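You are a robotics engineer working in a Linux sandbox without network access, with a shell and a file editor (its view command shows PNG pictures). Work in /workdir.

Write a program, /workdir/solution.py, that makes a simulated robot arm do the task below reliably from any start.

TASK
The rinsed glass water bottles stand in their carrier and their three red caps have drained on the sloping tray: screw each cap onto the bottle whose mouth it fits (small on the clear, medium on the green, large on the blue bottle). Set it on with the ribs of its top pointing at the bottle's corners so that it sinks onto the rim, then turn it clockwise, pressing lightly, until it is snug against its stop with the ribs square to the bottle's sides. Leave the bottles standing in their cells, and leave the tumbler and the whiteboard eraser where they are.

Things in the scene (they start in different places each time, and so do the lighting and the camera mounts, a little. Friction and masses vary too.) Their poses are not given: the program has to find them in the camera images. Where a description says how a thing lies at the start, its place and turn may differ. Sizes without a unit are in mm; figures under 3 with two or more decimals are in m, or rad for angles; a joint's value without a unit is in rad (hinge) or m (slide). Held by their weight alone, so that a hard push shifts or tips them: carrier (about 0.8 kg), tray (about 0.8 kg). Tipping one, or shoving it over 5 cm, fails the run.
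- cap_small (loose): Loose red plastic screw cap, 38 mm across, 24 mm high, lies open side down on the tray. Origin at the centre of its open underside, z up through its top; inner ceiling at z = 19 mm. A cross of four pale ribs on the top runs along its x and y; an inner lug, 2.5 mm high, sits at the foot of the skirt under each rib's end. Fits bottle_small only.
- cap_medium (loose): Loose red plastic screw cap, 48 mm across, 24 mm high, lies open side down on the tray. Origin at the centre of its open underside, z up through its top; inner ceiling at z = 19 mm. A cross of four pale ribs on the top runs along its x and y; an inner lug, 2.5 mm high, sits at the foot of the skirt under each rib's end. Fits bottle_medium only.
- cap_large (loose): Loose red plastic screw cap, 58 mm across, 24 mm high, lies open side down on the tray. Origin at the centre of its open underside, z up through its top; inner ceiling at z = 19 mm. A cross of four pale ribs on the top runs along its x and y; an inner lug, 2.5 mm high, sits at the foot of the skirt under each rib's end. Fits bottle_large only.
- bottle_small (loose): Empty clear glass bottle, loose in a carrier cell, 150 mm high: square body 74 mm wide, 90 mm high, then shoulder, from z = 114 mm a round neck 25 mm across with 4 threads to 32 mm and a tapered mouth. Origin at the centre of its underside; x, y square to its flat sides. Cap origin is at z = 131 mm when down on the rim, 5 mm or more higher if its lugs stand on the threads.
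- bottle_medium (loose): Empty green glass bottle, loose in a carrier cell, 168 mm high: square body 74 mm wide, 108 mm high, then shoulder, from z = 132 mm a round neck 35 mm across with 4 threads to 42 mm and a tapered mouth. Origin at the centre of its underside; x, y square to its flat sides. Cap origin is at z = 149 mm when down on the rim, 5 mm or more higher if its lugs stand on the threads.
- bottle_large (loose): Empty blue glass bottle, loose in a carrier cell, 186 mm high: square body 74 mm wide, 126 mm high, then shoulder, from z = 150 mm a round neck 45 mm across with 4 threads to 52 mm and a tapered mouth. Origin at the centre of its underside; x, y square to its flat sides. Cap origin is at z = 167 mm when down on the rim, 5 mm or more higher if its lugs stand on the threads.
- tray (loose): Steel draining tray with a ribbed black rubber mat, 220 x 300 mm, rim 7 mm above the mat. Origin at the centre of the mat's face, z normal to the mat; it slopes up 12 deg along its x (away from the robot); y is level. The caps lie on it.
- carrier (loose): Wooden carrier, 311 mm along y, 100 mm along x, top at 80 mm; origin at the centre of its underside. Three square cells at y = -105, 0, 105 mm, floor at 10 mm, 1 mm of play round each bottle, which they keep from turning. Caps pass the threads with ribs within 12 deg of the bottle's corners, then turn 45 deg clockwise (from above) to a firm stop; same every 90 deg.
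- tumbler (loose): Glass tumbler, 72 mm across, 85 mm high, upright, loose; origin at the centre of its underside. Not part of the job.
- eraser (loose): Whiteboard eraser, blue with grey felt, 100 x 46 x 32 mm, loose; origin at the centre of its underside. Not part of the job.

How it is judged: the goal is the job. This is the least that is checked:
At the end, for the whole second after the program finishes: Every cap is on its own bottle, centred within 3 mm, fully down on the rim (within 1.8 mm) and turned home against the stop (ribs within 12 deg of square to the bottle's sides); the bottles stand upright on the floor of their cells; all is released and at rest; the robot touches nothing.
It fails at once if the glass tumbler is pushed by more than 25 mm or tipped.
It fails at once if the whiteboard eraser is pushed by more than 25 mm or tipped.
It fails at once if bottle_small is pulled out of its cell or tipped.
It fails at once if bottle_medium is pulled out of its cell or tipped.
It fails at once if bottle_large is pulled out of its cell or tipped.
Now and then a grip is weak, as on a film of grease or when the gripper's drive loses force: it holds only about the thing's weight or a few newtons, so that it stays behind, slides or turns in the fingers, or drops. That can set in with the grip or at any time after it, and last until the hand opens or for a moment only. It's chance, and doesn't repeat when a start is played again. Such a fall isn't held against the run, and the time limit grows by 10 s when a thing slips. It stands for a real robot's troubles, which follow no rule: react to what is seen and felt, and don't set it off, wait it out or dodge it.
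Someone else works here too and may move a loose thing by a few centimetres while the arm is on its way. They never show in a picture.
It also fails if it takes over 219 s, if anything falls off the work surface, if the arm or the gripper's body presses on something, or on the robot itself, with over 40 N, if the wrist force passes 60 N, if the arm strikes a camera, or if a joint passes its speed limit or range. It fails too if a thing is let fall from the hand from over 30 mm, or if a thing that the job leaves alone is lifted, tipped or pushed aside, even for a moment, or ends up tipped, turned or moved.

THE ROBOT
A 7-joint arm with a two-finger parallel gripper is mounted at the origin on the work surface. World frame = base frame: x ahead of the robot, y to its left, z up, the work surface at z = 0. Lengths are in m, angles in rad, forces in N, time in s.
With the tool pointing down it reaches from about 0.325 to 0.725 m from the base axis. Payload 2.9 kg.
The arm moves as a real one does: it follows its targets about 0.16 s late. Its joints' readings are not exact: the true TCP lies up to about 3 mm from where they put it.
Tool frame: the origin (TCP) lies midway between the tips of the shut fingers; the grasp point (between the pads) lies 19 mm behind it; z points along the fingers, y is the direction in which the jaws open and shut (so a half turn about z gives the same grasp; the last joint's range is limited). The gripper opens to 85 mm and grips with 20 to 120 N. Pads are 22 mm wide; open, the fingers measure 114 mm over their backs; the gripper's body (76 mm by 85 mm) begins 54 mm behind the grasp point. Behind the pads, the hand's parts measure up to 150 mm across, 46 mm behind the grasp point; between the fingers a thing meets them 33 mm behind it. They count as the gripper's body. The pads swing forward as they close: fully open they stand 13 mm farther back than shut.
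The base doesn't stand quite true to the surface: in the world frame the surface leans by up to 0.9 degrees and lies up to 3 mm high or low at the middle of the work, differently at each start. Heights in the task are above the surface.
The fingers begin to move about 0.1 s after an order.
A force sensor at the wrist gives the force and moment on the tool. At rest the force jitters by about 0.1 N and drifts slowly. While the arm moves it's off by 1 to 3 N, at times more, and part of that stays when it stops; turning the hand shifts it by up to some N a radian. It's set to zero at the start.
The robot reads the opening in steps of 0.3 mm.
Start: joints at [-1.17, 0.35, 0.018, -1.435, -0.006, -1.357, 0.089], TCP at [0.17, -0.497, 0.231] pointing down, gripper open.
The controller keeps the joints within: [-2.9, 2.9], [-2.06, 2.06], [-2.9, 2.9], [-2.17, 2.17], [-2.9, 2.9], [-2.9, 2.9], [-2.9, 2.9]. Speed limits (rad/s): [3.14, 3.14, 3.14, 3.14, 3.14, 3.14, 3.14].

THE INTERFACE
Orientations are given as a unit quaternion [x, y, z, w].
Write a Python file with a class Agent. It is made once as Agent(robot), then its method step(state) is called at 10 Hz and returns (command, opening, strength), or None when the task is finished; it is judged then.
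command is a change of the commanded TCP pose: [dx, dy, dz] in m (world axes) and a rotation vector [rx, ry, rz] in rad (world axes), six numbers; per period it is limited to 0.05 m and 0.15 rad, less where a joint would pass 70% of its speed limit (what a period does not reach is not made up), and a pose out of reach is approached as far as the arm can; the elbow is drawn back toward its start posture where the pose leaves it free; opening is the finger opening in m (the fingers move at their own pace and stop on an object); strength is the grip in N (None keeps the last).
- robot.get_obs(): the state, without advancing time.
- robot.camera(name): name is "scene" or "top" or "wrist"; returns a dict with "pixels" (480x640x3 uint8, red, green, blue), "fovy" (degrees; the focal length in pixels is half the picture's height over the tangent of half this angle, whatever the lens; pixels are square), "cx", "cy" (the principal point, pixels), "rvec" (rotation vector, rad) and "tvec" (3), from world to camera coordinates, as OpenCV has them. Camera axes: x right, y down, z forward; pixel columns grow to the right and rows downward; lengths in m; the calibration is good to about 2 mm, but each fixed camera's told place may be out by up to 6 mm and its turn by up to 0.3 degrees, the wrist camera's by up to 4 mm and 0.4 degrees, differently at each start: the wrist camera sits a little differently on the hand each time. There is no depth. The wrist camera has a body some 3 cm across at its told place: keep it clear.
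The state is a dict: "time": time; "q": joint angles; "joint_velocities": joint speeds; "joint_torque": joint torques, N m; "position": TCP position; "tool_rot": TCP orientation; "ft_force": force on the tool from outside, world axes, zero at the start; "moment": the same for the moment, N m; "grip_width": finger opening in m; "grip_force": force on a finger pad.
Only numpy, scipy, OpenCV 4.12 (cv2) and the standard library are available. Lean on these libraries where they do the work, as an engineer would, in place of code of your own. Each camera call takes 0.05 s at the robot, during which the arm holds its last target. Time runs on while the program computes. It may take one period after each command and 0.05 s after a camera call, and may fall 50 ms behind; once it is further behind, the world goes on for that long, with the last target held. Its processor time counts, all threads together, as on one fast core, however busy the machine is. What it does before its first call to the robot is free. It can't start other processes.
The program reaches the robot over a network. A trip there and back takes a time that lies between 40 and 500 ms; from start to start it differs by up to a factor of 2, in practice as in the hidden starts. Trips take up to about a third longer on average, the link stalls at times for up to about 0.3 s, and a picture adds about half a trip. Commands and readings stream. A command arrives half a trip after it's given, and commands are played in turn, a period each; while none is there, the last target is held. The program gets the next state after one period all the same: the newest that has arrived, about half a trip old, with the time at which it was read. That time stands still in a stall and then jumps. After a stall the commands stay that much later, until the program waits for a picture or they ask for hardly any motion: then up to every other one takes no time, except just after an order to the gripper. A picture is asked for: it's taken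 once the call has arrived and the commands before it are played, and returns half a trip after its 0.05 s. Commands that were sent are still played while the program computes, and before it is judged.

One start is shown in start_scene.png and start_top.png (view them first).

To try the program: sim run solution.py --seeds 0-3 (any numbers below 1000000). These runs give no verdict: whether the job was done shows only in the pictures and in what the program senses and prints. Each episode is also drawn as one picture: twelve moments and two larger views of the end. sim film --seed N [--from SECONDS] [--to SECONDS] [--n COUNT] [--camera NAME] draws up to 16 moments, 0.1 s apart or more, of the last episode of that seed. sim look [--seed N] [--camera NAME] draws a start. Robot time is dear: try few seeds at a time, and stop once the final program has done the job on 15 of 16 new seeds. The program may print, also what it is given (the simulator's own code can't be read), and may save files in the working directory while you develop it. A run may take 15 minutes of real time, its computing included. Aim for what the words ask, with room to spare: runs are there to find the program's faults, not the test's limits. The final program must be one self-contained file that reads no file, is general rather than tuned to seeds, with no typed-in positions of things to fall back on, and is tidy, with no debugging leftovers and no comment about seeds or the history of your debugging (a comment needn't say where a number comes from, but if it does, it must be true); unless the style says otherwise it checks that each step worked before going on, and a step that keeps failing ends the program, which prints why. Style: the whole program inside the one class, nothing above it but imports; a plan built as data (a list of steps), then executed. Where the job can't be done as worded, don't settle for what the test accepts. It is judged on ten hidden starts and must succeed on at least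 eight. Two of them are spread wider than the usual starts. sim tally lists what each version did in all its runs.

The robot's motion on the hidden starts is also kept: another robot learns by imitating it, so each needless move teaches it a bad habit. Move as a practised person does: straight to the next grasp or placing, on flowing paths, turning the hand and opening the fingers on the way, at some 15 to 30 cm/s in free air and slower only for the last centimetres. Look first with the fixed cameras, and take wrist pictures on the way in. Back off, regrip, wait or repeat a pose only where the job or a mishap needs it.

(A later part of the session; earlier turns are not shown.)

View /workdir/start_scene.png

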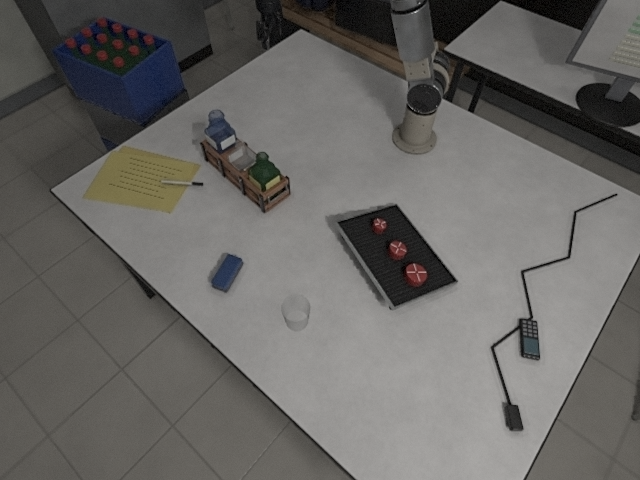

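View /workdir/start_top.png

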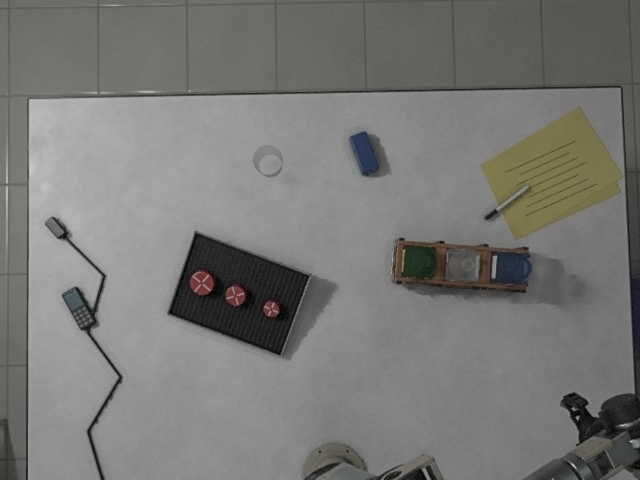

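```bash
cd /workdir; wc src.py; cat -n src.py | sed -n 1,420p
```

```bash
cd /workdir; cat -n src.py | sed -n '421,800p'
```

```bash
cd /workdir; cat -n src.py | sed -n '801,1300p'; cat dev.part inj.part ed.py t6.py; sim tally
```

```text
  824  5186 45345 src.py
     1	from types import SimpleNamespace
     2	
     3	import cv2
     4	import numpy as np
     5	from scipy.ndimage import gaussian_filter1d
     6	from scipy.optimize import least_squares, linear_sum_assignment
     7	from scipy.spatial.transform import Rotation
     8	
     9	
    10	class Agent:
    11	    """Screws three caps onto their bottles.
    12	
    13	    The top camera gives the layout. On the way in, one wrist picture locates each cap, and another
    14	    locates the held cap and the carrier together. Seating and turning go by feel, and a picture
    15	    between the opened fingers checks the result. A pose is a pair (rotation, position); a cap's
    16	    pose is that of its top, the carrier's that of its top face. Lengths are in m.
    17	    """
    18	
    19	    # Name, cap radius, and the heights in the carrier of the bottle's shoulder and of its cap's top.
    20	    SIZES = (("small", 0.019, 0.100, 0.165), ("medium", 0.024, 0.118, 0.183), ("large", 0.029, 0.136, 0.201))
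    21	    CAP_HEIGHT, CAP_DEPTH = 0.024, 0.019
    22	    TRAY_HALF, TRAY_HEIGHT, TRAY_SLOPE = (0.11, 0.15), 0.03, np.radians(12)
    23	    CARRIER_TOP, CARRIER_END, PITCH, BODY = 0.08, 0.155, 0.105, 0.037
    24	
    25	    # Edges as they show in wrist pictures.
    26	    RIB_START, RIB_MARGIN, RIB_HALF, RIB_RISE, CHAMFER = 0.0041, 0.0015, 0.0014, 0.0015, 0.0025
    27	    RAIL, CELL, END_POST, POST_HALF, BODY_ROUNDING = 0.0477, 0.0384, 0.1472, 0.0065, 0.0078
    28	    SEEN_LOW = {"small": 0.0041, "medium": 0.0018, "large": 0.0034}    # seated caps, against SIZES
    29	    FULLY_OPEN, PAD_HALF, PAD_LINING, OPEN_PAD_TIP = 0.085, 0.011, 0.001, -0.017
    30	
    31	    PERIOD, SPEED, NEAR_SPEED, ACCELERATION, TURN_RATE = 0.1, 0.27, 0.1, 0.7, 1.2
    32	    DOWN = Rotation.from_euler("x", np.pi)
    33	    UP = np.array([0.0, 0.0, 1.0])
    34	    START = np.array([0.17, -0.497, 0.231])    # the arm's first target; friction offsets its reading
    35	    CLEAR_HEIGHT = 0.225       # TCP height at which a held cap clears every bottle
    36	    REACH = 0.715              # from the base axis, at that height
    37	    SHOULDER, HAND_LENGTH, FOLDED = 0.228, 0.313, 0.385    # FOLDED: least shoulder-to-wrist distance
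    38	    WRIST_RANGE = 2.5          # how far the hand may head away from straight out from the base
    39	    GRASP_DEPTH = 0.021        # TCP below the cap's top
    40	    SEATED = 0.0035            # a cap this high is on the rim; on the threads it is 5 mm or more
    41	    GRIP, TOUCH, PRESS, BLOCKED = 25.0, 2.2, 6.0, 10.0    # N
    42	    SNUG, JAMMED = 0.1, 0.3    # N m
    43	    MAX_SETBACKS = 6           # for one cap
    44	
    45	    def __init__(self, robot):
    46	        self.robot = robot
    47	        self.state = self.target = None
    48	        self.opening = self.FULLY_OPEN
    49	        self.told_mount = self.mount = None
    50	        self.tray = self.carrier = None
    51	        self.held = self.rest_force = self.give = None
    52	        self.jobs = [SimpleNamespace(name=name, radius=radius, shoulder=shoulder, height=height,
    53	                                     cell=None, top=None, grip_rotation=None, entry=None, snug=False, setbacks=0)
    54	                     for name, radius, shoulder, height in self.SIZES]
    55	        self.screw_on = [self.seat, self.turn, self.release]
    56	        self.fetch = [self.approach, self.grasp, self.bring, self.lower] + self.screw_on
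    57	        self.retrieve = [self.search, self.look_closer] + self.fetch
    58	        self.plan = ([(self.survey, None)]
    59	                     + [(action, job) for job in self.jobs for action in self.fetch]
    60	                     + [(self.withdraw, None)])
    61	        self.commands = self.execute()
    62	
    63	    def step(self, state):
    64	        self.state = state
    65	        command = next(self.commands, None)
    66	        return None if command is None else (command, self.opening, self.GRIP)
    67	
    68	    def execute(self):
    69	        """Run the plan. A step that fails returns why, and the steps that now finish its cap."""
    70	        while self.plan:
    71	            action, job = self.plan.pop(0)
    72	            self.phase = action.__name__  #DEV
    73	            setback = yield from action(job)
    74	            if setback:
    75	                reason, actions = setback
    76	                label = f"{job.name} cap" if job else action.__name__
    77	                if not actions or job.setbacks == self.MAX_SETBACKS:
    78	                    print(f"Giving up, {label}: {reason}.")
    79	                    return
    80	                print(f"{self.state['time']:.1f} s, {label}: {reason}.")
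    81	                job.setbacks += 1
    82	                self.plan = [(a, job) for a in actions] + [s for s in self.plan if s[1] is not job]
    83	        print("All three caps are screwed on.")
    84	
    85	    # ------------------------------------------------------------------ steps
    86	
    87	    def survey(self, _):
    88	        """Find the caps, tray and carrier from above, and how the wrist camera sits on the hand."""
    89	        self.target = (self.facing(Rotation.identity(), self.heading(self.measured()[0])), self.START)
    90	        self.resync()
    91	        view = self.picture("top")
    92	        blobs = sorted(self.red_blobs(view, self.TRAY_HEIGHT + self.CAP_HEIGHT), key=lambda b: b[1])
    93	        if len(blobs) < len(self.jobs):
    94	            return "the three caps are not in view", None
    95	        self.tray, tray_score = self.find_tray(view, np.median([b[0] for b in blobs], 0))
    96	        blobs = [b for b in blobs if self.over_tray(b[0])]
    97	        middle = self.pose([*view.camera[1][:2], self.CARRIER_TOP])
    98	        self.carrier, carrier_score = self.find_carrier(view, middle, 0.5, np.arange(-60, 61, 4))
    99	        if tray_score < 0.5 or carrier_score < 0.2 or len(blobs) != len(self.jobs):
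   100	            return "the carrier, or the tray with three caps, is not in view", None
   101	        self.sort_bottles(view)
   102	        for job, (centre, _) in zip(self.jobs, blobs):
   103	            job.top = self.lying_at(view, centre)
   104	        cal = self.calibrate_wrist(self.picture("wrist"))
   105	        yield from ()
   106	        print('cal', cal, self.target[1] * 1e3, tray_score, carrier_score)  #DEV
   107	
   108	    def approach(self, job):
   109	        """Fly to just above the cap, opening the fingers on the way, and look at it."""
   110	        rotation = self.grasp_rotation(job)
   111	        above = job.top[1] + job.top[0].apply([0, 0, 0.03])
   112	        yield from self.fly([*self.way_out(), above], rotation, opening=2 * job.radius + 0.02)
   113	        view = self.picture("wrist")
   114	        self.resync()
   115	        top, quality = self.fit_cap(view, job, job.top, 0.06)
   116	        print('cap', job.name, round(quality, 2), (top[1] - job.top[1]) * 1e3, top[1] * 1e3)  #DEV
   117	        if quality < 0.6 or abs(self.carry(self.inverse(job.top), top[1])[2]) > 0.02:
   118	            return "it is not where it was", self.retrieve
   119	        job.top = top
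   120	        if self.on_bottle(job):
   121	            return "it lies on its bottle", [self.regrip] + self.screw_on
   122	        rows, columns = np.nonzero(view.red[::6, ::6] > 25)
   123	        seen = self.on_plane(view, 6.0 * np.c_[columns, rows], top[1][2])
   124	        others = seen[np.linalg.norm(seen - top[1], axis=1) > job.radius + 0.014]
   125	        job.grip_rotation = self.grasp_rotation(job, others, keep=True)
   126	
   127	    def grasp(self, job):
   128	        yield from self.close_on(job, job.grip_rotation)
   129	        if not self.holding(job):
   130	            return "the fingers missed it", self.fetch
   131	
   132	    def bring(self, job):
   133	        """Carry the cap to where the wrist camera sees both it and its bottle, and look."""
   134	        self.give = np.zeros(3)
   135	        heading = self.heading(self.target[0])
   136	        way, azimuth = self.bearing(self.bottle(job)[1] - job.top[1]), self.bearing(self.bottle(job)[1])
   137	
   138	        def lookout(entry):
   139	            rotation, position = self.hand_at(job, entry)
   140	            return rotation, np.r_[(position - rotation.apply([0.05, 0, 0]))[:2], self.CLEAR_HEIGHT]
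   141	
   142	        def awkwardness(entry):
   143	            rotation, position = lookout(entry)
   144	            new = self.heading(rotation)
   145	            overturned = max(new - azimuth, azimuth - new + np.pi / 4) > self.WRIST_RANGE
   146	            stretch = max(np.hypot(*position[:2]) - self.REACH, 0)
   147	            return 10 * overturned + 100 * stretch + abs(new - way) + 0.7 * abs(new - heading)
   148	
   149	        job.entry = min(np.radians([45, 135, 225, 315]), key=awkwardness)
   150	        rotation, position = lookout(job.entry)
   151	        if not (yield from self.fly([*self.way_out(), position], rotation, go_on=lambda: self.holding(job))):
   152	            return self.lost(job)
   153	        view = self.picture("wrist")
   154	        self.resync()
   155	        if not self.holding(job):
   156	            return self.lost(job)
   157	        expected = self.chain(view.hand, self.held)
   158	        top, quality = self.fit_swung_cap(view, job, expected, 0.015, view.hand[0].apply([[0, 1, 0]]))
   159	        carrier, carrier_quality = self.fit_carrier(view, job)
   160	        held = self.chain(self.inverse(view.hand), top)
   161	        print('held', round(quality, 2), held[1] * 1e3, np.degrees((self.held[0].inv() * held[0]).as_rotvec()), 'carrier', round(carrier_quality, 2), (carrier[1] - self.carrier[1]) * 1e3, carrier[1] * 1e3, carrier[0].as_euler('zyx', degrees=True))  #DEV
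   162	        if quality > 0.5:
   163	            self.held = held
   164	        if carrier_quality < 0.6:
   165	            return "the carrier does not show clearly", [self.find_carrier_again] + self.fetch[2:]
   166	        moved = np.linalg.norm(carrier[1] - self.carrier[1])
   167	        self.carrier = carrier
   168	        if moved > 0.03:
   169	            return "the carrier has been moved", self.fetch[2:]
   170	
   171	    def lower(self, job):
   172	        """Bring the cap over the mouth, its ribs pointing at the bottle's corners."""
   173	        self.rest_force = np.array(self.state["ft_force"])
   174	        rotation, position = self.hand_at(job, job.entry)
   175	        mouth = position + self.UP * (self.CAP_DEPTH + 0.01)
   176	        over = np.r_[position[:2], max(mouth[2] + 0.012, self.target[1][2] - 0.015)]
   177	        arrived = yield from self.follow([over, mouth], rotation, self.NEAR_SPEED, end_speed=0.02,
   178	                                         go_on=lambda: self.holding(job))
   179	        if not arrived:
   180	            return self.lost(job)
   181	
   182	    def seat(self, job):
   183	        """Sink the cap until the rim pushes back."""
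   184	        self.seat_pos = self.hand_at(job, job.entry)[1]  #DEV
   185	        while self.holding(job):
   186	            force = self.feel()
   187	            rotation, position = self.hand_at(job, job.entry)
   188	            ordered, height = self.target[1][2] - position[2], self.state["position"][2] - position[2]
   189	            if force > self.TOUCH and height < self.SEATED:
   190	                print('seated', round(height * 1e3, 1), round(ordered * 1e3, 1), self.state['ft_force'] - self.rest_force)  #DEV
   191	                return None
   192	            if force > self.BLOCKED:
   193	                yield self.go((rotation, position + self.UP * height))
   194	                if height > self.CAP_DEPTH - 0.005:
   195	                    return "it stands on the mouth", self.fetch[2:]
   196	                return "it does not sink onto the rim", [self.release]
   197	            if ordered < (0 if self.state["grip_force"] < 0.8 * self.GRIP else -0.005):
   198	                return "the grip gives way", [self.release]
   199	            sink = np.clip(0.4 * (ordered + 0.0005), 0.00018, 0.0022)
   200	            yield self.go((rotation, position + self.UP * (ordered - sink)))
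   201	        return "it slipped out of the fingers", [self.release]
   202	
   203	    def turn(self, job):
   204	        """Turn clockwise, pressing lightly, until the stop is felt; then take the strain off."""
   205	        angle = job.entry
   206	        home = np.floor((job.entry + np.radians(15)) / (np.pi / 2)) * np.pi / 2
   207	        rim = self.state["position"][2] - self.hand_at(job, angle)[1][2]
   208	        rest_moment, rate, job.snug = self.state["moment"][2], 0.0, False
   209	
   210	        def press_at(angle):
   211	            depth = rim + np.clip(0.00016 * (self.feel() - self.PRESS), -0.0015, 0.002)
   212	            rotation, position = self.hand_at(job, angle)
   213	            return self.go((rotation, position + self.UP * depth))
   214	
   215	        while angle > home - np.radians(10) and self.holding(job):
   216	            rate = np.clip(0.4 * (angle - home + np.radians(2.5)), 0.004, min(0.07, rate + 0.02))
   217	            angle -= rate
   218	            yield press_at(angle)
   219	            reached = angle + self.twist(self.measured()[0] * self.target[0].inv())
   220	            limit = self.SNUG if reached < home + np.radians(8) else self.JAMMED
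   221	            if self.state["moment"][2] - rest_moment > limit:
   222	                print('turned', np.degrees([angle - home, reached - home]), self.state['ft_force'] - self.rest_force)  #DEV
   223	                job.snug = True
   224	                eased = reached + np.radians(2)
   225	                for share in (0.4, 0.8, 1, 1):
   226	                    yield press_at(angle + share * (eased - angle))
   227	                return
   228	
   229	    def release(self, job):
   230	        """Let go, and check between the open fingers that the cap is down and home."""
   231	        self.opening = 2 * job.radius + 0.02
   232	        yield from self.hold(2)
   233	        view = self.picture("wrist")
   234	        top, quality = self.fit_cap(view, job, self.bottle(job), 0.02)
   235	        if quality < 0.5:
   236	            return "it is not on its bottle", self.retrieve
   237	        job.top = top
   238	        rel = self.chain(self.inverse(self.bottle(job)), top)  #DEV
   239	        print('final', round(quality, 2), rel[1] * 1e3, rel[0].as_euler('zyx', degrees=True))  #DEV
   240	        if not self.on_bottle(job):
   241	            return "it lies askew on its bottle", self.fetch
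   242	        raised, angle = self.progress(job)
   243	        if raised > self.SEATED or angle > np.radians(7) or not job.snug:
   244	            return (f"it is not snug ({raised * 1e3:.0f} mm above the rim, {np.degrees(angle):.0f} deg to turn)",
   245	                    [self.regrip] + self.screw_on)
   246	
   247	    def withdraw(self, _):
   248	        yield from self.follow([self.target[1] + self.UP * 0.06], self.target[0], self.SPEED)
   249	        yield from self.hold(2)
   250	
   251	    # ------------------------------------------------------------------ steps after a mishap
   252	
   253	    def regrip(self, job):
   254	        """Take a new hold of a cap that lies on its bottle; line it up if it is not yet caught."""
   255	        raised, angle = self.progress(job)
   256	        least = self.bearing(job.top[1]) - self.WRIST_RANGE + np.pi / 4
   257	        heading = max(self.heading(self.target[0]), least)
   258	        yield from self.close_on(job, self.facing(job.top[0], heading))
   259	        if not self.holding(job):
   260	            return "the fingers missed it", self.fetch
   261	        self.rest_force = np.array(self.open_force)
   262	        self.carrier = self.chain(self.pose((job.top[1] - self.bottle(job)[1]) * [1, 1, 0]), self.carrier)
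   263	        self.give = np.zeros(3)
   264	        job.entry = self.twist(self.carrier[0].inv() * job.top[0])
   265	        if raised > self.SEATED or angle > np.radians(30):
   266	            job.entry = (np.floor(job.entry / (np.pi / 2)) + 0.5) * np.pi / 2
   267	            rotation, position = self.hand_at(job, job.entry)
   268	            yield from self.follow([position + self.UP * (max(raised, 0) + 0.001)], rotation, self.NEAR_SPEED)
   269	
   270	    def search(self, job):
   271	        """Find a lost cap, below the hand or else from above, swinging the arm aside if it hides it."""
   272	        yield from self.follow([self.target[1], *self.way_out()], self.target[0], self.SPEED,
   273	                               opening=self.FULLY_OPEN)
   274	        for camera, aside in (("wrist", False), ("top", False), ("top", True)):
   275	            if aside:
   276	                yield from self.swing_aside()
   277	            stray = self.stray_cap(self.picture(camera), job)
   278	            print('search', camera, stray and stray[1])  #DEV
   279	            if stray:
   280	                job.top = stray
   281	                return None
   282	        return "it is nowhere to be seen", None
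   283	
   284	    def look_closer(self, job):
   285	        """From a safe height, find on what and how a lost cap lies."""
   286	        azimuth = self.bearing(job.top[1])
   287	        heading = np.clip(self.heading(self.target[0]), azimuth - np.pi / 2, azimuth + np.pi / 2)
   288	        rotation = self.facing(Rotation.identity(), heading)
   289	        position = np.r_[(job.top[1] - rotation.apply([0.04, 0, 0]))[:2], self.CLEAR_HEIGHT]
   290	        yield from self.fly([*self.way_out(), position], rotation)
   291	        view = self.picture("wrist")
   292	        stray = self.stray_cap(view, job)
   293	        if not stray:
   294	            return "it is not where it was seen", self.retrieve
   295	        top, quality = self.fit_swung_cap(view, job, stray, 0.02, np.eye(3)[:2])
   296	        print('closer', stray[1], quality, top[1], top[0].as_euler('zyx', degrees=True))  #DEV
   297	        if quality < 0.6:
   298	            return "it has come to rest on its side or upside down", None
   299	        job.top = top
   300	
   301	    def stray_cap(self, view, job):
   302	        """Rough pose of the largest red patch that is not one of the other caps, or None."""
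   303	        eye = view.camera[1]
   304	        strays = self.red_blobs(view, self.CAP_HEIGHT)
   305	        for other in self.jobs:
   306	            if other is not job and other.top[1][2] < eye[2]:
   307	                scale = (eye[2] - self.CAP_HEIGHT) / (eye[2] - other.top[1][2])
   308	                shadow = eye + scale * (other.top[1] - eye)
   309	                strays = [s for s in strays if np.linalg.norm(s[0] - shadow) > scale * (other.radius + 0.012)]
   310	        if not strays:
   311	            return None
   312	        centre, radius = max(strays, key=lambda s: s[1])
   313	        lying = self.lying_at(view, centre)
   314	        by_size = eye + (centre - eye) * (job.radius + 0.001) / radius
   315	        return self.pose(by_size) if view.hand and by_size[2] > lying[1][2] + 0.05 else lying
   316	
   317	    def swing_aside(self):
   318	        side = 1 if self.bearing(self.target[1]) > 0 else -1
   319	        swing = Rotation.from_euler("z", 1.1 * side)
   320	        goal = swing.apply([0.45, 0, self.CLEAR_HEIGHT + 0.03])
   321	        heading = np.clip(self.heading(self.target[0]), *(1.1 * side + np.array([-1, 1]) * self.WRIST_RANGE))
   322	        yield from self.fly([*self.way_out(), goal], self.facing(Rotation.identity(), heading))
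   323	
   324	    def find_carrier_again(self, job):
   325	        """Find the carrier from above, with the arm out of the way."""
   326	        yield from self.swing_aside()
   327	        view = self.picture("top")
   328	        carrier, score = self.find_carrier(view, self.pose(self.carrier[1]), 0.15, np.arange(-60, 61, 4))
   329	        if score < 0.2:
   330	            return "the carrier is nowhere to be seen", None
   331	        self.carrier = carrier
   332	
   333	    def lost(self, job):
   334	        if np.linalg.norm(self.state["position"] - job.top[1]) < 0.1:
   335	            return "it slipped out of the fingers", self.fetch
   336	        return "it slipped out of the fingers", self.retrieve
   337	
   338	    # ------------------------------------------------------------------ the hand and the cap
   339	
   340	    def bottle(self, job):
   341	        """Pose of the cap's top when it is screwed home."""
   342	        return self.chain(self.carrier, self.pose([0, job.cell, job.height - self.CARRIER_TOP - self.SEEN_LOW[job.name]]))
   343	
   344	    def hand_at(self, job, angle):
   345	        """Hand pose that puts the held cap on the rim, turned by angle against the carrier."""
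   346	        return self.chain(self.pose(self.give), self.bottle(job), self.pose([0, 0, 0], angle),
   347	                          self.inverse(self.held))
   348	
   349	    def on_bottle(self, job):
   350	        rotation, offset = self.chain(self.inverse(self.bottle(job)), job.top)
   351	        level = rotation.apply(self.UP)[2] > np.cos(0.17)
   352	        return np.hypot(*offset[:2]) < 0.015 and -0.012 < offset[2] < (0.012 if level else 0.005)
   353	
   354	    def progress(self, job):
   355	        """How far a cap on its bottle still has to sink and to turn."""
   356	        rotation, offset = self.chain(self.inverse(self.bottle(job)), job.top)
   357	        return offset[2], (self.twist(rotation) + np.radians(15)) % (np.pi / 2) - np.radians(15)
   358	
   359	    def feel(self):
   360	        """Give way to a sideways push of the bottle's neck; return the upward force on the hand."""
   361	        force = self.state["ft_force"] - self.rest_force
   362	        push = np.sign(force) * np.clip(np.abs(force) - 0.5, 0, 5) * [1, 1, 0]
   363	        self.give += 0.15 * (0.0006 * push - self.give)
   364	        return force[2]
   365	
   366	    def holding(self, job):
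   367	        return abs(self.state["grip_width"] - 2 * job.radius) < 0.005
   368	
   369	    def over_tray(self, point):
   370	        return np.all(np.abs(self.carry(self.inverse(self.tray), point)[:2]) < self.TRAY_HALF)
   371	
   372	    def lying_at(self, view, point):
   373	        """Pose of an upright cap on the tray or the table, seen in line with the given point."""
   374	        ground = self.tray if self.over_tray(point) else self.pose([0, 0, 0])
   375	        eye, seen = self.carry(self.inverse(ground), [view.camera[1], point])
   376	        return self.chain(ground, self.pose(eye + (seen - eye) * (self.CAP_HEIGHT - eye[2]) / (seen - eye)[2]))
   377	
   378	    def close_on(self, job, rotation):
   379	        """Put the fingers round the cap and close them."""
   380	        normal = job.top[0].apply(self.UP)
   381	        goal = job.top[1] - normal * self.GRASP_DEPTH
   382	        above = (self.target[1] - goal) @ normal
   383	        self.open_force = self.state["ft_force"]
   384	        beside = np.linalg.norm(self.target[1] - goal - above * normal)
   385	        waypoints = [goal]
   386	        if above > self.GRASP_DEPTH or beside > 0.008:
   387	            waypoints.insert(0, goal + normal * max(above - 0.012, self.GRASP_DEPTH + 0.012))
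   388	        yield from self.follow(waypoints, rotation, self.NEAR_SPEED)
   389	        self.opening = 0.0
   390	        self.held = self.chain(self.inverse(self.target), job.top)
   391	        deadline = self.state["time"] + 2
   392	        while self.state["grip_width"] > 2 * job.radius + 0.005 and self.state["time"] < deadline:
   393	            yield from self.hold(1)
   394	
   395	    def reachable_tilt(self, job):
   396	        """The cap's rotation, or near the base one as close to it as the folded elbow allows."""
   397	        tilt = Rotation.align_vectors([job.top[0].apply(self.UP)], [self.UP])[0].as_rotvec()
   398	        for share in np.linspace(1, 0.5, 6):
   399	            rotation = Rotation.from_rotvec(share * tilt)
   400	            wrist = job.top[1] + rotation.apply(self.UP) * (self.HAND_LENGTH - self.GRASP_DEPTH)
   401	            if np.linalg.norm(wrist - self.UP * self.SHOULDER) > self.FOLDED:
   402	                break
   403	        return rotation
   404	
   405	    def grasp_rotation(self, job, red_points=(), keep=False):
   406	        """A grasp square to the cap that keeps the hand clear of things and needs little turning."""
   407	        reach = job.radius + 0.01
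   408	        fingers = [(x, s * y, z) for x in (-0.011, 0.011) for s in (-1, 1)
   409	                   for y in (reach - 0.005, reach + 0.005, reach + 0.015) for z in (0, -0.03)]
   410	        body = [(x, y, -0.065) for x in (-0.03, 0.03) for y in (-0.075, 0, 0.075)]
   411	        camera = [self.mount[1] + [x, y, 0.02] for x in (-0.02, 0.025) for y in (-0.025, 0.025)]
   412	        now, way = self.heading(self.target[0]), self.bearing(self.bottle(job)[1] - job.top[1])
   413	        headings = now + np.arange(-5, 5, 0.1)
   414	        headings = headings[np.abs(headings - self.bearing(job.top[1])) < self.WRIST_RANGE]
   415	        rotations = self.facing(self.reachable_tilt(job), headings)
   416	        points = (np.einsum("hij,pj->hpi", rotations.as_matrix(), fingers + body + camera)
   417	                  + self.carry(job.top, [0, 0, -self.GRASP_DEPTH]))
   418	
   419	        discs = [(other.top[1], other.radius) for other in self.jobs if other is not job and not keep]
   420	        discs += [(point, 0.0) for point in red_points]
```

```text
   421	        gaps = [np.maximum(np.linalg.norm(points[..., :2] - c[:2], axis=2) - r, points[..., 2] - c[2] - 0.01)
   422	                for c, r in discs]
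   423	        local = self.carry(self.inverse(self.carrier), points.reshape(-1, 3)).reshape(points.shape)
   424	        boxes = [(0, 0.055, self.CARRIER_END + 0.01, self.CARRIER_TOP)]
   425	        for other in self.jobs:
   426	            boxes += [(other.cell, self.BODY, self.BODY, other.shoulder + 0.015),
   427	                      (other.cell, other.radius, other.radius, other.height)]
   428	        gaps += [np.max([np.abs(local[..., 0]) - x, np.abs(local[..., 1] - centre) - y,
   429	                         local[..., 2] + self.CARRIER_TOP - z], 0) - 0.01 for centre, x, y, z in boxes]
   430	        crowding = np.maximum((0.004 if keep else 0.012) - np.min(gaps, axis=(0, 2)), 0)
   431	        detour = 0 if keep else np.maximum(np.abs(headings - way) - 0.6, 0)
   432	        return rotations[int(np.argmin(300 * crowding + detour + 0.4 * np.abs(headings - now)))]
   433	
   434	    # ------------------------------------------------------------------ motion
   435	
   436	    def go(self, pose):
   437	        """The command that moves the target to the pose."""
   438	        command = np.r_[pose[1] - self.target[1], (pose[0] * self.target[0].inv()).as_rotvec()]
   439	        self.target = pose
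   440	        return command
   441	
   442	    def hold(self, periods):
   443	        for _ in range(periods):
   444	            yield np.zeros(6)
   445	
   446	    def resync(self):
   447	        """With the arm at rest, correct the reckoned target if the arm could not get there."""
   448	        print('  bias', (self.target[1] - self.state['position']) * 1e3)  #DEV
   449	        if np.linalg.norm(self.target[1] - self.state["position"]) > 0.012:
   450	            self.target = self.measured()
   451	
   452	    def way_out(self):
   453	        """A waypoint straight back along the fingers, unless the hand is in free air already."""
   454	        rotation, position = self.target
   455	        return [position - rotation.apply([0, 0, 0.04])] * bool(position[2] < self.CLEAR_HEIGHT - 0.01)
   456	
   457	    @staticmethod
   458	    def resample(points, count=200):
   459	        """Evenly spaced points along a polyline, and its length."""
   460	        along = np.r_[0, np.cumsum(np.linalg.norm(np.diff(points, axis=0), axis=1))]
   461	        even = np.linspace(0, along[-1], count)
   462	        return np.stack([np.interp(even, along, axis) for axis in np.transpose(points)], 1), along[-1]
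   463	
   464	    def fly(self, waypoints, rotation, **options):
   465	        """Follow the waypoints, but over the bottles and round the base."""
   466	        start = np.array([self.target[1], *waypoints[:-1]])
   467	        path, _ = self.resample([start[-1], waypoints[-1]])
   468	        radius = np.linalg.norm(path[:, :2], axis=1)
   469	        least = np.minimum(np.linspace(radius[0], radius[-1], len(path)), 0.42)
   470	        path[:, :2] *= np.maximum(1, least / radius)[:, None]
   471	        local = self.carry(self.inverse(self.carrier), path)
   472	        gap = np.hypot(local[:, 0], np.maximum(np.abs(local[:, 1]) - self.PITCH, 0))
   473	        floor = np.minimum(self.CLEAR_HEIGHT + 0.005, self.CLEAR_HEIGHT - 1.2 * (gap - 0.11))
   474	        if np.linalg.norm(path[-1, :2] - path[0, :2]) > 0.02:
   475	            path[:, 2] = np.maximum(path[:, 2], floor)
   476	            path[:, 2] = self.taut(path[:, 2])
   477	        return (yield from self.follow([*start[1:], *path, waypoints[-1]], rotation, self.SPEED, **options))
   478	
   479	    @staticmethod
   480	    def taut(heights):
   481	        """The lowest arch over evenly spaced heights."""
   482	        points = np.c_[np.linspace(0, 1, len(heights)), heights]
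   483	        hull = cv2.convexHull(np.r_[points, [[0, -1], [1, -1]]].astype(np.float32))[:, 0]
   484	        hull = hull[hull[:, 1] > -1]
   485	        return np.interp(points[:, 0], *hull[np.argsort(hull[:, 0])].T)
   486	
   487	    def follow(self, waypoints, rotation, speed, end_speed=0.0, opening=None, go_on=None):
   488	        """Move smoothly through the waypoints while turning; brake and return False if go_on fails."""
   489	        path, length = self.resample([self.target[1], *waypoints])
   490	        length = max(length, 1e-4)
   491	        along = np.linspace(0, length, len(path))
   492	        pace = np.minimum(speed, np.sqrt(np.minimum(2 * self.ACCELERATION * along,
   493	                                                    2 * self.ACCELERATION * (length - along) + end_speed ** 2)))
   494	        times = np.r_[0, np.cumsum(2 * np.diff(along) / (pace[1:] + pace[:-1]))]
   495	        angles = np.array([(r * self.DOWN).as_euler("zyx") for r in (self.target[0], rotation)])
   496	        duration = max(times[-1], 1.5 * np.abs(angles[1] - angles[0]).max() / self.TURN_RATE)
   497	        periods = int(np.ceil(duration / self.PERIOD))
   498	        shares = np.clip(np.arange(-1, periods + 3) / periods, 0, 1)
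   499	        poses = np.c_[np.stack([np.interp(shares * times[-1], times, axis) for axis in path.T], 1),
   500	                      angles[0] + np.outer(shares ** 2 * (3 - 2 * shares), angles[1] - angles[0])]
   501	        poses = np.r_[gaussian_filter1d(poses, 1.2, axis=0, mode="nearest", radius=2)[1:]]
   502	        if end_speed:
   503	            poses = poses[:-1]
   504	        for k, pose in enumerate(poses):
   505	            if opening and k >= 0.4 * len(poses) - 1:
   506	                self.opening = opening
   507	            command = self.go((Rotation.from_euler("zyx", pose[3:]) * self.DOWN, pose[:3]))
   508	            yield command
   509	            if go_on and not go_on():
   510	                for share in (0.75, 0.5, 0.25):
   511	                    yield self.go((Rotation.from_rotvec(share * command[3:]) * self.target[0],
   512	                                   self.target[1] + share * command[:3]))
   513	                return False
   514	        return True
   515	
   516	    # ------------------------------------------------------------------ pictures
   517	
   518	    def picture(self, name):
   519	        """Take a picture; the wrist camera's pose is corrected for how it sits on the hand."""
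   520	        shot = self.robot.camera(name)
   521	        self.state = self.robot.get_obs()
   522	        camera = self.inverse((Rotation.from_rotvec(shot["rvec"]), np.array(shot["tvec"])))
   523	        hand = None
   524	        if name == "wrist":
   525	            if self.told_mount is None:
   526	                self.told_mount = self.mount = self.chain(self.inverse(self.measured()), camera)
   527	            hand = self.chain(camera, self.inverse(self.told_mount))
   528	            camera = self.chain(hand, self.mount)
   529	        pixels = cv2.GaussianBlur(shot["pixels"].astype(np.float32), (0, 0), 0.7)
   530	        sparse = pixels[::8, ::8].reshape(-1, 3) + 1
   531	        r, g, b = cv2.split(pixels / np.median(sparse / sparse[:, 1:2], 0))    # the light's tint taken out
   532	        return SimpleNamespace(
   533	            camera=camera, hand=hand, centre=np.array([shot["cx"], shot["cy"]]),
   534	            focal=r.shape[0] / 2 / np.tan(np.radians(shot["fovy"]) / 2),
   535	            r=r, g=g, b=b, grey=(r + g + b) / 3,
   536	            warm=r - g, red=np.minimum(r - g, r - 2 * g + b), wood=np.minimum(r - g, 2 * (g - b)))
   537	
   538	    @staticmethod
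   539	    def project(view, points):
   540	        local = view.camera[0].apply(points - view.camera[1], inverse=True)
   541	        return local[..., :2] / local[..., 2:] * view.focal + view.centre
   542	
   543	    @staticmethod
   544	    def on_plane(view, pixel, height):
   545	        """The point at the given height that a pixel shows."""
   546	        ray = view.camera[0].apply(np.insert((pixel - view.centre) / view.focal, 2, 1, axis=-1))
   547	        return view.camera[1] + ray * (height - view.camera[1][2]) / ray[..., 2:]
   548	
   549	    @staticmethod
   550	    def sample(image, pixels):
   551	        return cv2.remap(image, pixels.astype(np.float32), None, cv2.INTER_LINEAR)
   552	
   553	    def match(self, view, image, plane, reach, pattern, size, cell, turns):
   554	        """Slide and turn pattern(x, y) over the image as seen on a plane; return pose and score."""
   555	        def grid(half):
   556	            axis = np.arange(-round(half / cell), round(half / cell) + 1) * cell
   557	            return np.meshgrid(axis, axis)
   558	
   559	        x, y = grid(reach + size)
   560	        points = self.carry(plane, np.stack([x, y, 0 * x], -1).reshape(-1, 3))
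   561	        flat = self.sample(image, self.project(view, points).reshape(*x.shape, 2))
   562	        x, y = grid(size)
   563	        found = []
   564	        for turn in turns:
   565	            c, s = np.cos(turn), np.sin(turn)
   566	            regions = pattern(np.abs(c * x + s * y), np.abs(c * y - s * x))
   567	            weights = sum(weight * inside / inside.sum() for weight, inside in regions)
   568	            scores = cv2.matchTemplate(flat, weights.astype(np.float32), cv2.TM_CCORR)
   569	            _, score, _, at = cv2.minMaxLoc(scores)
   570	            found.append((score, turn, (np.array(at) - (len(scores) - 1) / 2) * cell))
   571	        score, turn, shift = max(found, key=lambda f: f[0])
   572	        return self.chain(plane, self.pose([*shift, 0], turn)), score
   573	
   574	    @staticmethod
   575	    def edge(image, start, end, outward, count, contrast):
   576	        """Points on a straight model edge across which the image falls toward `outward`."""
   577	        points = np.linspace(start, end, count)
   578	        along = np.tile(np.subtract(end, start), (count, 1))
   579	        return image, points, along, np.tile(outward, (count, 1)), contrast
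   580	
   581	    def trace(self, view, pose, edge, reach):
   582	        """Search across a model edge for the image's edge: pixels, normals, which are in view, found."""
   583	        image, points, along, outward, contrast = edge
   584	        pixels = self.project(view, self.carry(pose, points))
   585	        tangent, out = (self.project(view, self.carry(pose, points + 1e-3 * d)) - pixels
   586	                        for d in (along, outward))
   587	        tangent /= np.linalg.norm(tangent, axis=1, keepdims=True)
   588	        normal = tangent[:, ::-1] * [1, -1]
   589	        normal *= np.sign(np.sum(normal * out, 1))[:, None]
   590	        steps = np.arange(-reach - 2, reach + 2.01, 0.25)
   591	        lines = pixels[:, None] + steps[:, None] * normal[:, None]
   592	        profiles = np.mean([self.sample(image, lines + side * tangent[:, None]) for side in (-1, 0, 1)], 0)
   593	        fall = -4 * gaussian_filter1d(profiles, 2, order=1, mode="nearest")
   594	        peak = np.argmax(fall * np.exp(-0.3 * (steps / reach) ** 2), 1)
   595	        strength = fall[np.arange(len(peak)), peak]
   596	        crest = np.maximum(fall - 0.6 * strength[:, None], 0) * (np.abs(steps - steps[peak, None]) <= 2.5)
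   597	        found = pixels + normal * (crest @ steps / (crest.sum(1) + 1e-9))[:, None]
   598	        inside = np.all((pixels > reach + 3) & (pixels < np.array(image.shape[::-1]) - reach - 4), 1)
   599	        return found, normal, inside, strength > contrast
   600	
   601	    def fit(self, view, pose, edges, spread, reaches, visible=None):
   602	        """Refine a pose so that model edges lie on image edges; return it and the share that do.
   603	
   604	        spread: how far the pose may be out (shifts, then turns); reaches: search ranges in pixels.
   605	        """
   606	        def moved(x):
   607	            return self.chain(pose, (Rotation.from_rotvec(x[3:] * spread[3:]), x[:3] * spread[:3]))
   608	
   609	        def misses(x):
   610	            seen = self.project(view, self.carry(moved(x), points[used]))
   611	            return np.sum((seen - found[used]) * normal[used], 1)
   612	
   613	        def residuals(x, scale):
   614	            return np.r_[2 * scale * np.arctan(misses(x) / scale), x]
   615	
   616	        spread, x = np.array(spread), np.zeros(6)
   617	        points = np.concatenate([edge[1] for edge in edges])
   618	        for reach in reaches:
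   619	            now = moved(x)
   620	            found, normal, shown, strong = map(
   621	                np.concatenate, zip(*(self.trace(view, now, edge, reach) for edge in edges)))
   622	            if visible:
   623	                shown &= visible(now, points)
   624	            used = shown & strong
   625	            if used.sum() < 12:
   626	                return pose, 0.0
   627	            x = least_squares(residuals, x, args=(0.3 * reach,), max_nfev=6, xtol=1e-3, ftol=1e-3).x
   628	        return moved(x), np.sum(np.abs(misses(x)) < 1) / shown.sum()
   629	
   630	    # ------------------------------------------------------------------ finding things
   631	
   632	    def calibrate_wrist(self, view):
   633	        """Find how the wrist camera sits on the hand from the outline of the open pads."""
   634	        dark = -view.grey
   635	        y, half, tip = self.FULLY_OPEN / 2, self.PAD_HALF, self.OPEN_PAD_TIP
   636	        edges = []
   637	        for s in (-1, 1):
   638	            edges += [
   639	                self.edge(dark, (-0.006, s * y, tip), (0.006, s * y, tip), (0, 0, 1), 12, 4),
   640	                self.edge(dark, (-half, s * y, tip - 0.005), (-half, s * y, tip - 0.016), (-1, 0, 0), 10, 4),
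   641	                self.edge(view.grey, (half, s * (y + self.PAD_LINING), tip - 0.009),
   642	                          (half, s * (y + self.PAD_LINING), tip - 0.03), (0, -s, 0), 12, 3)]
   643	        hand, share = self.fit(view, view.hand, edges, [0.003] * 3 + [1e-5, 1e-5, 0.004], (14, 6, 3, 2))
   644	        if share > 0.6:
   645	            self.mount = self.chain(self.inverse(hand), view.camera)
   646	        return share
   647	
   648	    def red_blobs(self, view, height):
   649	        """Centre and radius, at the given height, of each red patch that is as large as a cap."""
   650	        mask = (view.red > 0.18 * view.r + 5).astype(np.uint8)
   651	        mask = cv2.morphologyEx(mask, cv2.MORPH_CLOSE, np.ones((4, 4)))
   652	        blobs = []
   653	        for outline in cv2.findContours(mask, cv2.RETR_EXTERNAL, cv2.CHAIN_APPROX_SIMPLE)[0]:
   654	            moments = cv2.moments(cv2.convexHull(outline))
   655	            if moments["m00"] > 60:
   656	                pixel = np.array([moments["m10"], moments["m01"]]) / moments["m00"]
   657	                centre = self.on_plane(view, pixel, height)
   658	                beside = self.on_plane(view, pixel + [np.sqrt(moments["m00"] / np.pi), 0], height)
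   659	                blobs.append((centre, np.linalg.norm(beside - centre)))
   660	        return [b for b in blobs if 0.012 < b[1] < 0.075 and 0.2 < np.hypot(*b[0][:2]) < 0.9 and b[0][0] > 0]
   661	
   662	    def find_tray(self, view, near):
   663	        def pattern(x, y):
   664	            mat = (x < self.TRAY_HALF[0]) & (y < self.TRAY_HALF[1])
   665	            return [(1, mat), (-1, ~mat & (x < self.TRAY_HALF[0] + 0.02) & (y < self.TRAY_HALF[1] + 0.02))]
   666	
   667	        dark = ((view.grey < 0.5 * np.median(view.grey)) | (view.red > 15)).astype(np.float32)
   668	        tray, score = self.match(view, dark, self.pose([*near[:2], self.TRAY_HEIGHT]), 0.08, pattern,
   669	                                 0.21, 0.004, np.radians(np.arange(-88, 90, 2)))
   670	        return self.chain(tray, (Rotation.from_euler("y", -self.TRAY_SLOPE), np.zeros(3))), score
   671	
   672	    def find_carrier(self, view, near, reach, turns):
   673	        """Rough pose of the carrier's top face."""
   674	        def pattern(x, y):
   675	            frame = (x < self.RAIL) & (y < self.CARRIER_END)
   676	            cells = (x < self.CELL) & (np.minimum(y, np.abs(y - self.PITCH)) < self.CELL)
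   677	            around = ~frame & (x < self.RAIL + 0.015) & (y < self.CARRIER_END + 0.015)
   678	            return [(0.5, frame & ~cells & (x < self.CELL)), (0.5, frame & (x >= self.CELL)),
   679	                    (-0.5, cells), (-0.5, around)]
   680	
   681	        wood = np.clip(view.wood / (view.r + 10) * 8 - 0.4, 0, 1)
   682	        return self.match(view, wood, near, reach, pattern, 0.18, 0.003, np.radians(turns))
   683	
   684	    def sort_bottles(self, view):
   685	        """Tell by colour which cell holds which bottle."""
   686	        patch = np.mgrid[-0.02:0.021:0.005, -0.02:0.021:0.005, 0.03:0.031].reshape(3, -1).T
   687	        cells = np.array([-self.PITCH, 0, self.PITCH])
   688	        pixels = np.array([self.project(view, self.carry(self.carrier, patch + [0, y, 0])) for y in cells])
   689	        r, g, b = (np.median(self.sample(c, pixels), 1) for c in (view.r, view.g, view.b))
   690	        tints = np.array([0 * r, g - np.maximum(r, b), b - np.maximum(r, g)]) / (r + g + b)
   691	        for job, cell in zip(self.jobs, linear_sum_assignment(tints, maximize=True)[1]):
   692	            job.cell = cells[cell]
   693	
   694	    def carrier_edges(self, view, job, eye):
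   695	        rail, cell, end = self.RAIL, self.CELL, self.CARRIER_END
   696	        shade, cool = -view.grey, -view.warm
   697	        edges = []
   698	        for s in (-1, 1):
   699	            edges.append(self.edge(view.warm, (s * rail, 0.005 - end, 0), (s * rail, end - 0.005, 0), (s, 0, 0), 70, 2))
   700	            edges.append(self.edge(view.warm, (-0.033, s * end, 0), (0.033, s * end, 0), (0, s, 0), 16, 2))
   701	            for y, out in ((cell, -s), (self.PITCH - cell, s), (self.PITCH + cell, -s)):
   702	                edges.append(self.edge(view.warm, (-0.03, s * y, 0), (0.03, s * y, 0), (0, out, 0), 16, 2))
   703	            for y in np.outer([-1, 1], [self.PITCH / 2, self.END_POST]).ravel():
   704	                out = np.sign(y - eye[1])
   705	                y += out * self.POST_HALF
   706	                edges.append(self.edge(shade, (s * 0.0495, y, 0), (s * 0.0515, y, 0),
   707	                                       (0, out, 0), 4, 6))
   708	        for out in np.array([(1, 0, 0), (-1, 0, 0), (0, 1, 0), (0, -1, 0)]):
   709	            middle = out * self.BODY + [0, job.cell, job.shoulder - self.CARRIER_TOP - self.BODY_ROUNDING]
   710	            along = out[[1, 0, 2]] * 0.022
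   711	            edges.append(self.edge(cool, middle - along, middle + along, out, 14, 2))
   712	        return edges
   713	
   714	    def fit_carrier(self, view, job):
   715	        """Find the carrier precisely in a wrist picture, from its frame and the bottle in it."""
   716	        rough, _ = self.find_carrier(view, self.carrier, 0.051, np.arange(-15, 16, 3))
   717	        edges = self.carrier_edges(view, job, self.carry(self.inverse(rough), view.camera[1]))
   718	
   719	        def visible(pose, points):
   720	            eye = self.carry(self.inverse(pose), view.camera[1])
   721	
   722	            def crossing(z):
   723	                return points + (eye - points) * ((z - points[:, 2]) / (eye[2] - points[:, 2]))[:, None]
   724	
   725	            clear = np.ones(len(points), bool)
   726	            for other in self.jobs:
   727	                own = (points[:, 2] > 0) & (other is job)
   728	                for z in (other.shoulder - self.CARRIER_TOP, (other.shoulder - self.CARRIER_TOP) / 2):
   729	                    clear &= own | (np.abs(crossing(z) - [0, other.cell, z]).max(1) > self.BODY + 0.0025)
   730	                z = other.height - self.CAP_HEIGHT / 2 - self.CARRIER_TOP
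   731	                clear &= np.linalg.norm(crossing(z) - [0, other.cell, z], axis=1) > other.radius + 0.002
   732	            ahead = self.carry(self.chain(self.inverse(view.hand), pose), points) - self.mount[1]
   733	            at_tips = self.mount[1] + ahead * ((0.008 - self.mount[1][2]) / ahead[:, 2:])
   734	            return (clear & (at_tips[:, 0] > 0.014)
   735	                    & (np.linalg.norm(at_tips[:, :2], axis=1) > job.radius + 0.005))
   736	
   737	        return self.fit(view, rough, edges, [0.005] * 3 + [0.005, 0.005, 0.04], (8, 4, 2.5, 2), visible)
   738	
   739	    def cap_edges(self, view, job, eye):
   740	        inner, outer, half = self.RIB_START, job.radius - self.RIB_MARGIN, self.RIB_HALF
   741	        sides = [self.edge(view.g, (inner + 0.002, s * half, 0), (outer - 0.002, s * half, 0), (0, s, 0), 5, 4)
   742	                 for s in (-1, 1)]
   743	        ends = [self.edge(view.g, (x, -half / 3, 0), (x, half / 3, 0), (s, 0, 0), 4, 4)
   744	                for x, s in ((inner, -1), (outer, 1))]
   745	        rib = [np.concatenate([edge[k] for edge in sides + ends]) for k in (1, 2, 3)]
   746	        quarters = Rotation.from_euler("z", [0, 90, 180, 270], degrees=True)
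   747	        ribs = [np.concatenate([quarter.apply(part) for quarter in quarters]) for part in rib]
   748	        around = Rotation.from_euler("z", np.arange(0, 360, 7.5), degrees=True)
   749	        out, along = around.apply([1, 0, 0]), around.apply([0, 1, 0])
   750	        facing = (out @ eye > job.radius)[:, None]
   751	        rim = out * (job.radius - 0.00015) - self.UP * np.where(facing, self.CAP_HEIGHT + self.RIB_RISE, self.CHAMFER)
   752	        return [(view.g, *ribs, 4), (view.red, rim, along, out, 2.5)]
   753	
   754	    def fit_cap(self, view, job, near, reach):
   755	        """Find a cap's top, in a wrist picture, by its ribs and its outline; return pose and quality."""
   756	        inner, outer, half = self.RIB_START, job.radius - self.RIB_MARGIN, self.RIB_HALF
   757	
   758	        def pattern(x, y):
   759	            radius = np.hypot(x, y)
   760	            ribs = (np.minimum(x, y) < half) & (radius > inner) & (radius < outer - 0.002)
   761	            return [(1, ~ribs & (radius < job.radius - 0.001)), (-0.5, ribs),
   762	                    (-1, (radius > job.radius + 0.001) & (radius < job.radius + 0.006))]
   763	
   764	        redness = np.clip(view.red / (view.r + 10) * 6 - 0.5, 0, 1)
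   765	        top, score = self.match(view, redness, near, reach, pattern, job.radius + 0.006, 0.001,
   766	                                np.radians(np.arange(-45, 45, 5)))
   767	        edges = self.cap_edges(view, job, self.carry(self.inverse(top), view.camera[1]))
   768	        rough = top
   769	        top, share = self.fit(view, rough, edges, [0.005, 0.005, 0.01, 0.003, 0.003, 0.1], (6, 3, 2, 2))
   770	        if share < 0.75:
   771	            tilted = self.fit(view, rough, edges, [0.005, 0.005, 0.01, 0.2, 0.2, 0.1], (10, 8, 6, 4, 3, 2))
   772	            if tilted[1] > share + 0.1:
   773	                top, share = tilted
   774	        return self.chain(top, self.pose([0, 0, -self.RIB_RISE])), share if score > 0.1 else 0.0
   775	
   776	    def fit_swung_cap(self, view, job, near, reach, axes):
   777	        """As fit_cap, for a cap that may have swung about one of the given axes."""
   778	        best = self.fit_cap(view, job, near, reach)
   779	        for swing in (angle * axis for angle in (0.3, -0.3, 0.6, -0.6) for axis in axes):
   780	            if best[1] > 0.7:
   781	                break
   782	            swung = (Rotation.from_rotvec(swing) * near[0], near[1])
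   783	            best = max(best, self.fit_cap(view, job, swung, reach + 0.01), key=lambda fit: fit[1])
   784	        return best
   785	
   786	    # ------------------------------------------------------------------ poses: (rotation, position)
   787	
   788	    @staticmethod
   789	    def pose(position, turn=0.0):
   790	        return Rotation.from_euler("z", turn), np.array(position, float)
   791	
   792	    @staticmethod
   793	    def carry(pose, points):
   794	        return pose[0].apply(points) + pose[1]
   795	
   796	    @staticmethod
   797	    def chain(first, *others):
   798	        rotation, position = first
   799	        for turn, shift in others:
   800	            rotation, position = rotation * turn, position + rotation.apply(shift)
```

```text
   801	        return rotation, position
   802	
   803	    @staticmethod
   804	    def inverse(pose):
   805	        return pose[0].inv(), -pose[0].apply(pose[1], inverse=True)
   806	
   807	    @staticmethod
   808	    def bearing(vector):
   809	        return np.arctan2(vector[1], vector[0])
   810	
   811	    @staticmethod
   812	    def twist(rotation):
   813	        return rotation.as_euler("zyx")[0]
   814	
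   815	    def heading(self, rotation):
   816	        """Direction in which the hand's camera side points."""
   817	        return self.twist(rotation * self.DOWN)
   818	
   819	    def facing(self, surface, heading):
   820	        """Hand rotation, or several, pointing straight into a surface."""
   821	        return surface * Rotation.from_euler("z", heading - self.twist(surface)) * self.DOWN
   822	
   823	    def measured(self):
   824	        return Rotation.from_quat(self.state["tool_rot"]), np.array(self.state["position"])


import pickle, os, time
np.set_printoptions(precision=2, suppress=True, linewidth=200)
class Rec:
    def __init__(s, r, a): s.r, s.a = r, a
    def get_obs(s): return s.r.get_obs()
    def camera(s, n):
        c = s.r.camera(n); d = dict(c); d.update(name=n, st=s.r.get_obs(), phase=getattr(s.a, 'phase', '')); s.a.pics.append(d); return c
Base = Agent
class Agent(Base):
    DBG = False
    def __init__(s, r):
        s.pics = []; s.log = []; Base.__init__(s, Rec(r, s))
    def step(s, st):
        try: o = Base.step(s, st)
        except Exception:
            import traceback; print(traceback.format_exc()); o = None
        s.log.append((dict(st), s.target[1].copy(), s.target[0].as_quat(), s.opening, s.phase, getattr(s, 'seat_pos', np.zeros(3))))
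        if o is None:
            for ph in ('grasp', 'bring', 'seat', 'turn'):
                F = np.array([l[0]['ft_force'] for l in s.log if l[4] == ph] or [np.zeros(3)]); print(ph, 'Fz %.1f..%.1f lat %.1f' % (F[:, 2].min(), F[:, 2].max(), np.hypot(*F[:, :2].T).max()), end='; ')
            t0 = None; w = False
            for l in s.log:
                g, t = l[0]['grip_force'], l[0]['time']
                if l[3] > 0: t0 = None; w = False
                elif t0 is None and g > 0: t0 = t
                elif t0 and g < 20 and not w and t > t0 + .15: w = True; print('WEAK at %.1f +%.1f g=%.1f' % (t, t - t0, g), end='; ')
            print()
            name = 'r%d' % (time.time() * 100 % 1e7); pickle.dump((s.log, s.pics), open(f'd/{name}.pk', 'wb')); print('saved', name)
        return o
    def __init__(s, r):
        s.pics = []; s.log = []; Base.__init__(s, Rec(r, s)); s.done = set()
    def go(s, pose):
        j = [j for j in s.jobs if any(p[1] is j for p in s.plan)][:1]
        if j and s.phase == 'bring' and j[0].name not in s.done:
            j = j[0]
            if pose[1][2] - j.top[1][2] > {'small': 0.02, 'medium': 0.07, 'large': 0.14}[j.name]:
                s.done.add(j.name); s.opening = 2 * j.radius + 0.008; print('INJECT drop', pose[1])
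        return Base.go(s, pose)
s=open('src.py').read()
def rep(a,b):
    global s
    assert s.count(a)==1,(s.count(a),a); s=s.replace(a,b)
def between(a,b,new):
    global s
    i=s.index(a);j=s.index(b,i);s=s[:i]+new+s[j:]
def save(): open('src.py','w').write(s)
from off import *
import src,glob,io,contextlib
Agent=src.Agent
D=pickle.load(open('d/s01.pk','rb'));ims=[]
np.set_printoptions(precision=2)
for f in sorted(glob.glob('looks/t*.png')):
    c=dict(D['top']);c['pixels']=cv2.imread(f)[...,::-1].copy();A=Agent(Rb());A.state=D['st']
    class Q:
        def camera(s,n): return c if n=='top' else D['wrist']
        def get_obs(s): return D['st']
    A.robot=Q();o=io.StringIO()
    with contextlib.redirect_stdout(o):
        try: next(A.survey(None))
        except StopIteration as e: r=e.value
    v=A.picture('top');B=sorted(A.red_blobs(v,.054),key=lambda b:b[1])
    print(f[7:10],r,[x[:4] for x in o.getvalue().split()[-2:]],np.array([b[1] for b in B])*1e3,'r',np.array([np.hypot(*j.top[1][:2]) for j in A.jobs]),np.array([np.hypot(*A.bottle(j)[1][:2]) for j in A.jobs]),np.degrees([A.twist(A.tray[0]),A.twist(A.carrier[0])]).round())
    im=c['pixels'][...,::-1].copy()
    for j,col in zip(A.jobs,((255,255,255),(0,255,0),(255,100,0))):
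        for p in (j.top[1],A.bottle(j)[1]): cv2.circle(im,tuple(A.project(v,p).astype(int)),4,col,-1)
    ims.append(cv2.resize(im[130:390,90:580],None,fx=.66,fy=.66,interpolation=cv2.INTER_AREA))
tile(ims,6)
version 1, probe0.py: 14 runs, on seeds 0-13; peak wrist force 1 N, highest fall 0 mm, largest shift of a thing to be left alone 0 mm
version 2, probe1.py: 1 runs, on seeds 2; peak wrist force 1 N, highest fall 0 mm, largest shift of a thing to be left alone 0 mm
version 3, dev.py: 2 runs, on seeds 2; peak wrist force 8 N, highest fall 0 mm, largest shift of a thing to be left alone 1 mm
version 4, cal.py: 1 runs, on seeds 3; peak wrist force 2 N, highest fall 0 mm, largest shift of a thing to be left alone 0 mm
version 5, dev.py: 1 runs, on seeds 3; peak wrist force 6 N, highest fall 0 mm, largest shift of a thing to be left alone 1 mm
version 6, dev.py: 2 runs, on seeds 3-4; peak wrist force 24 N, highest fall 0 mm, largest shift of a thing to be left alone 1 mm
version 7, dev.py: 6 runs, on seeds 4-9; peak wrist force 20 N, highest fall 1 mm, largest shift of a thing to be left alone 2 mm
version 8, dev.py: 6 runs, on seeds 10-15; peak wrist force 22 N, highest fall 7 mm, largest shift of a thing to be left alone 2 mm
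version 9, inj.py: 3 runs, on seeds 12,16-17; peak wrist force 22 N, highest fall 96 mm, largest shift of a thing to be left alone 1 mm
The program as it stands hasn't run.
```

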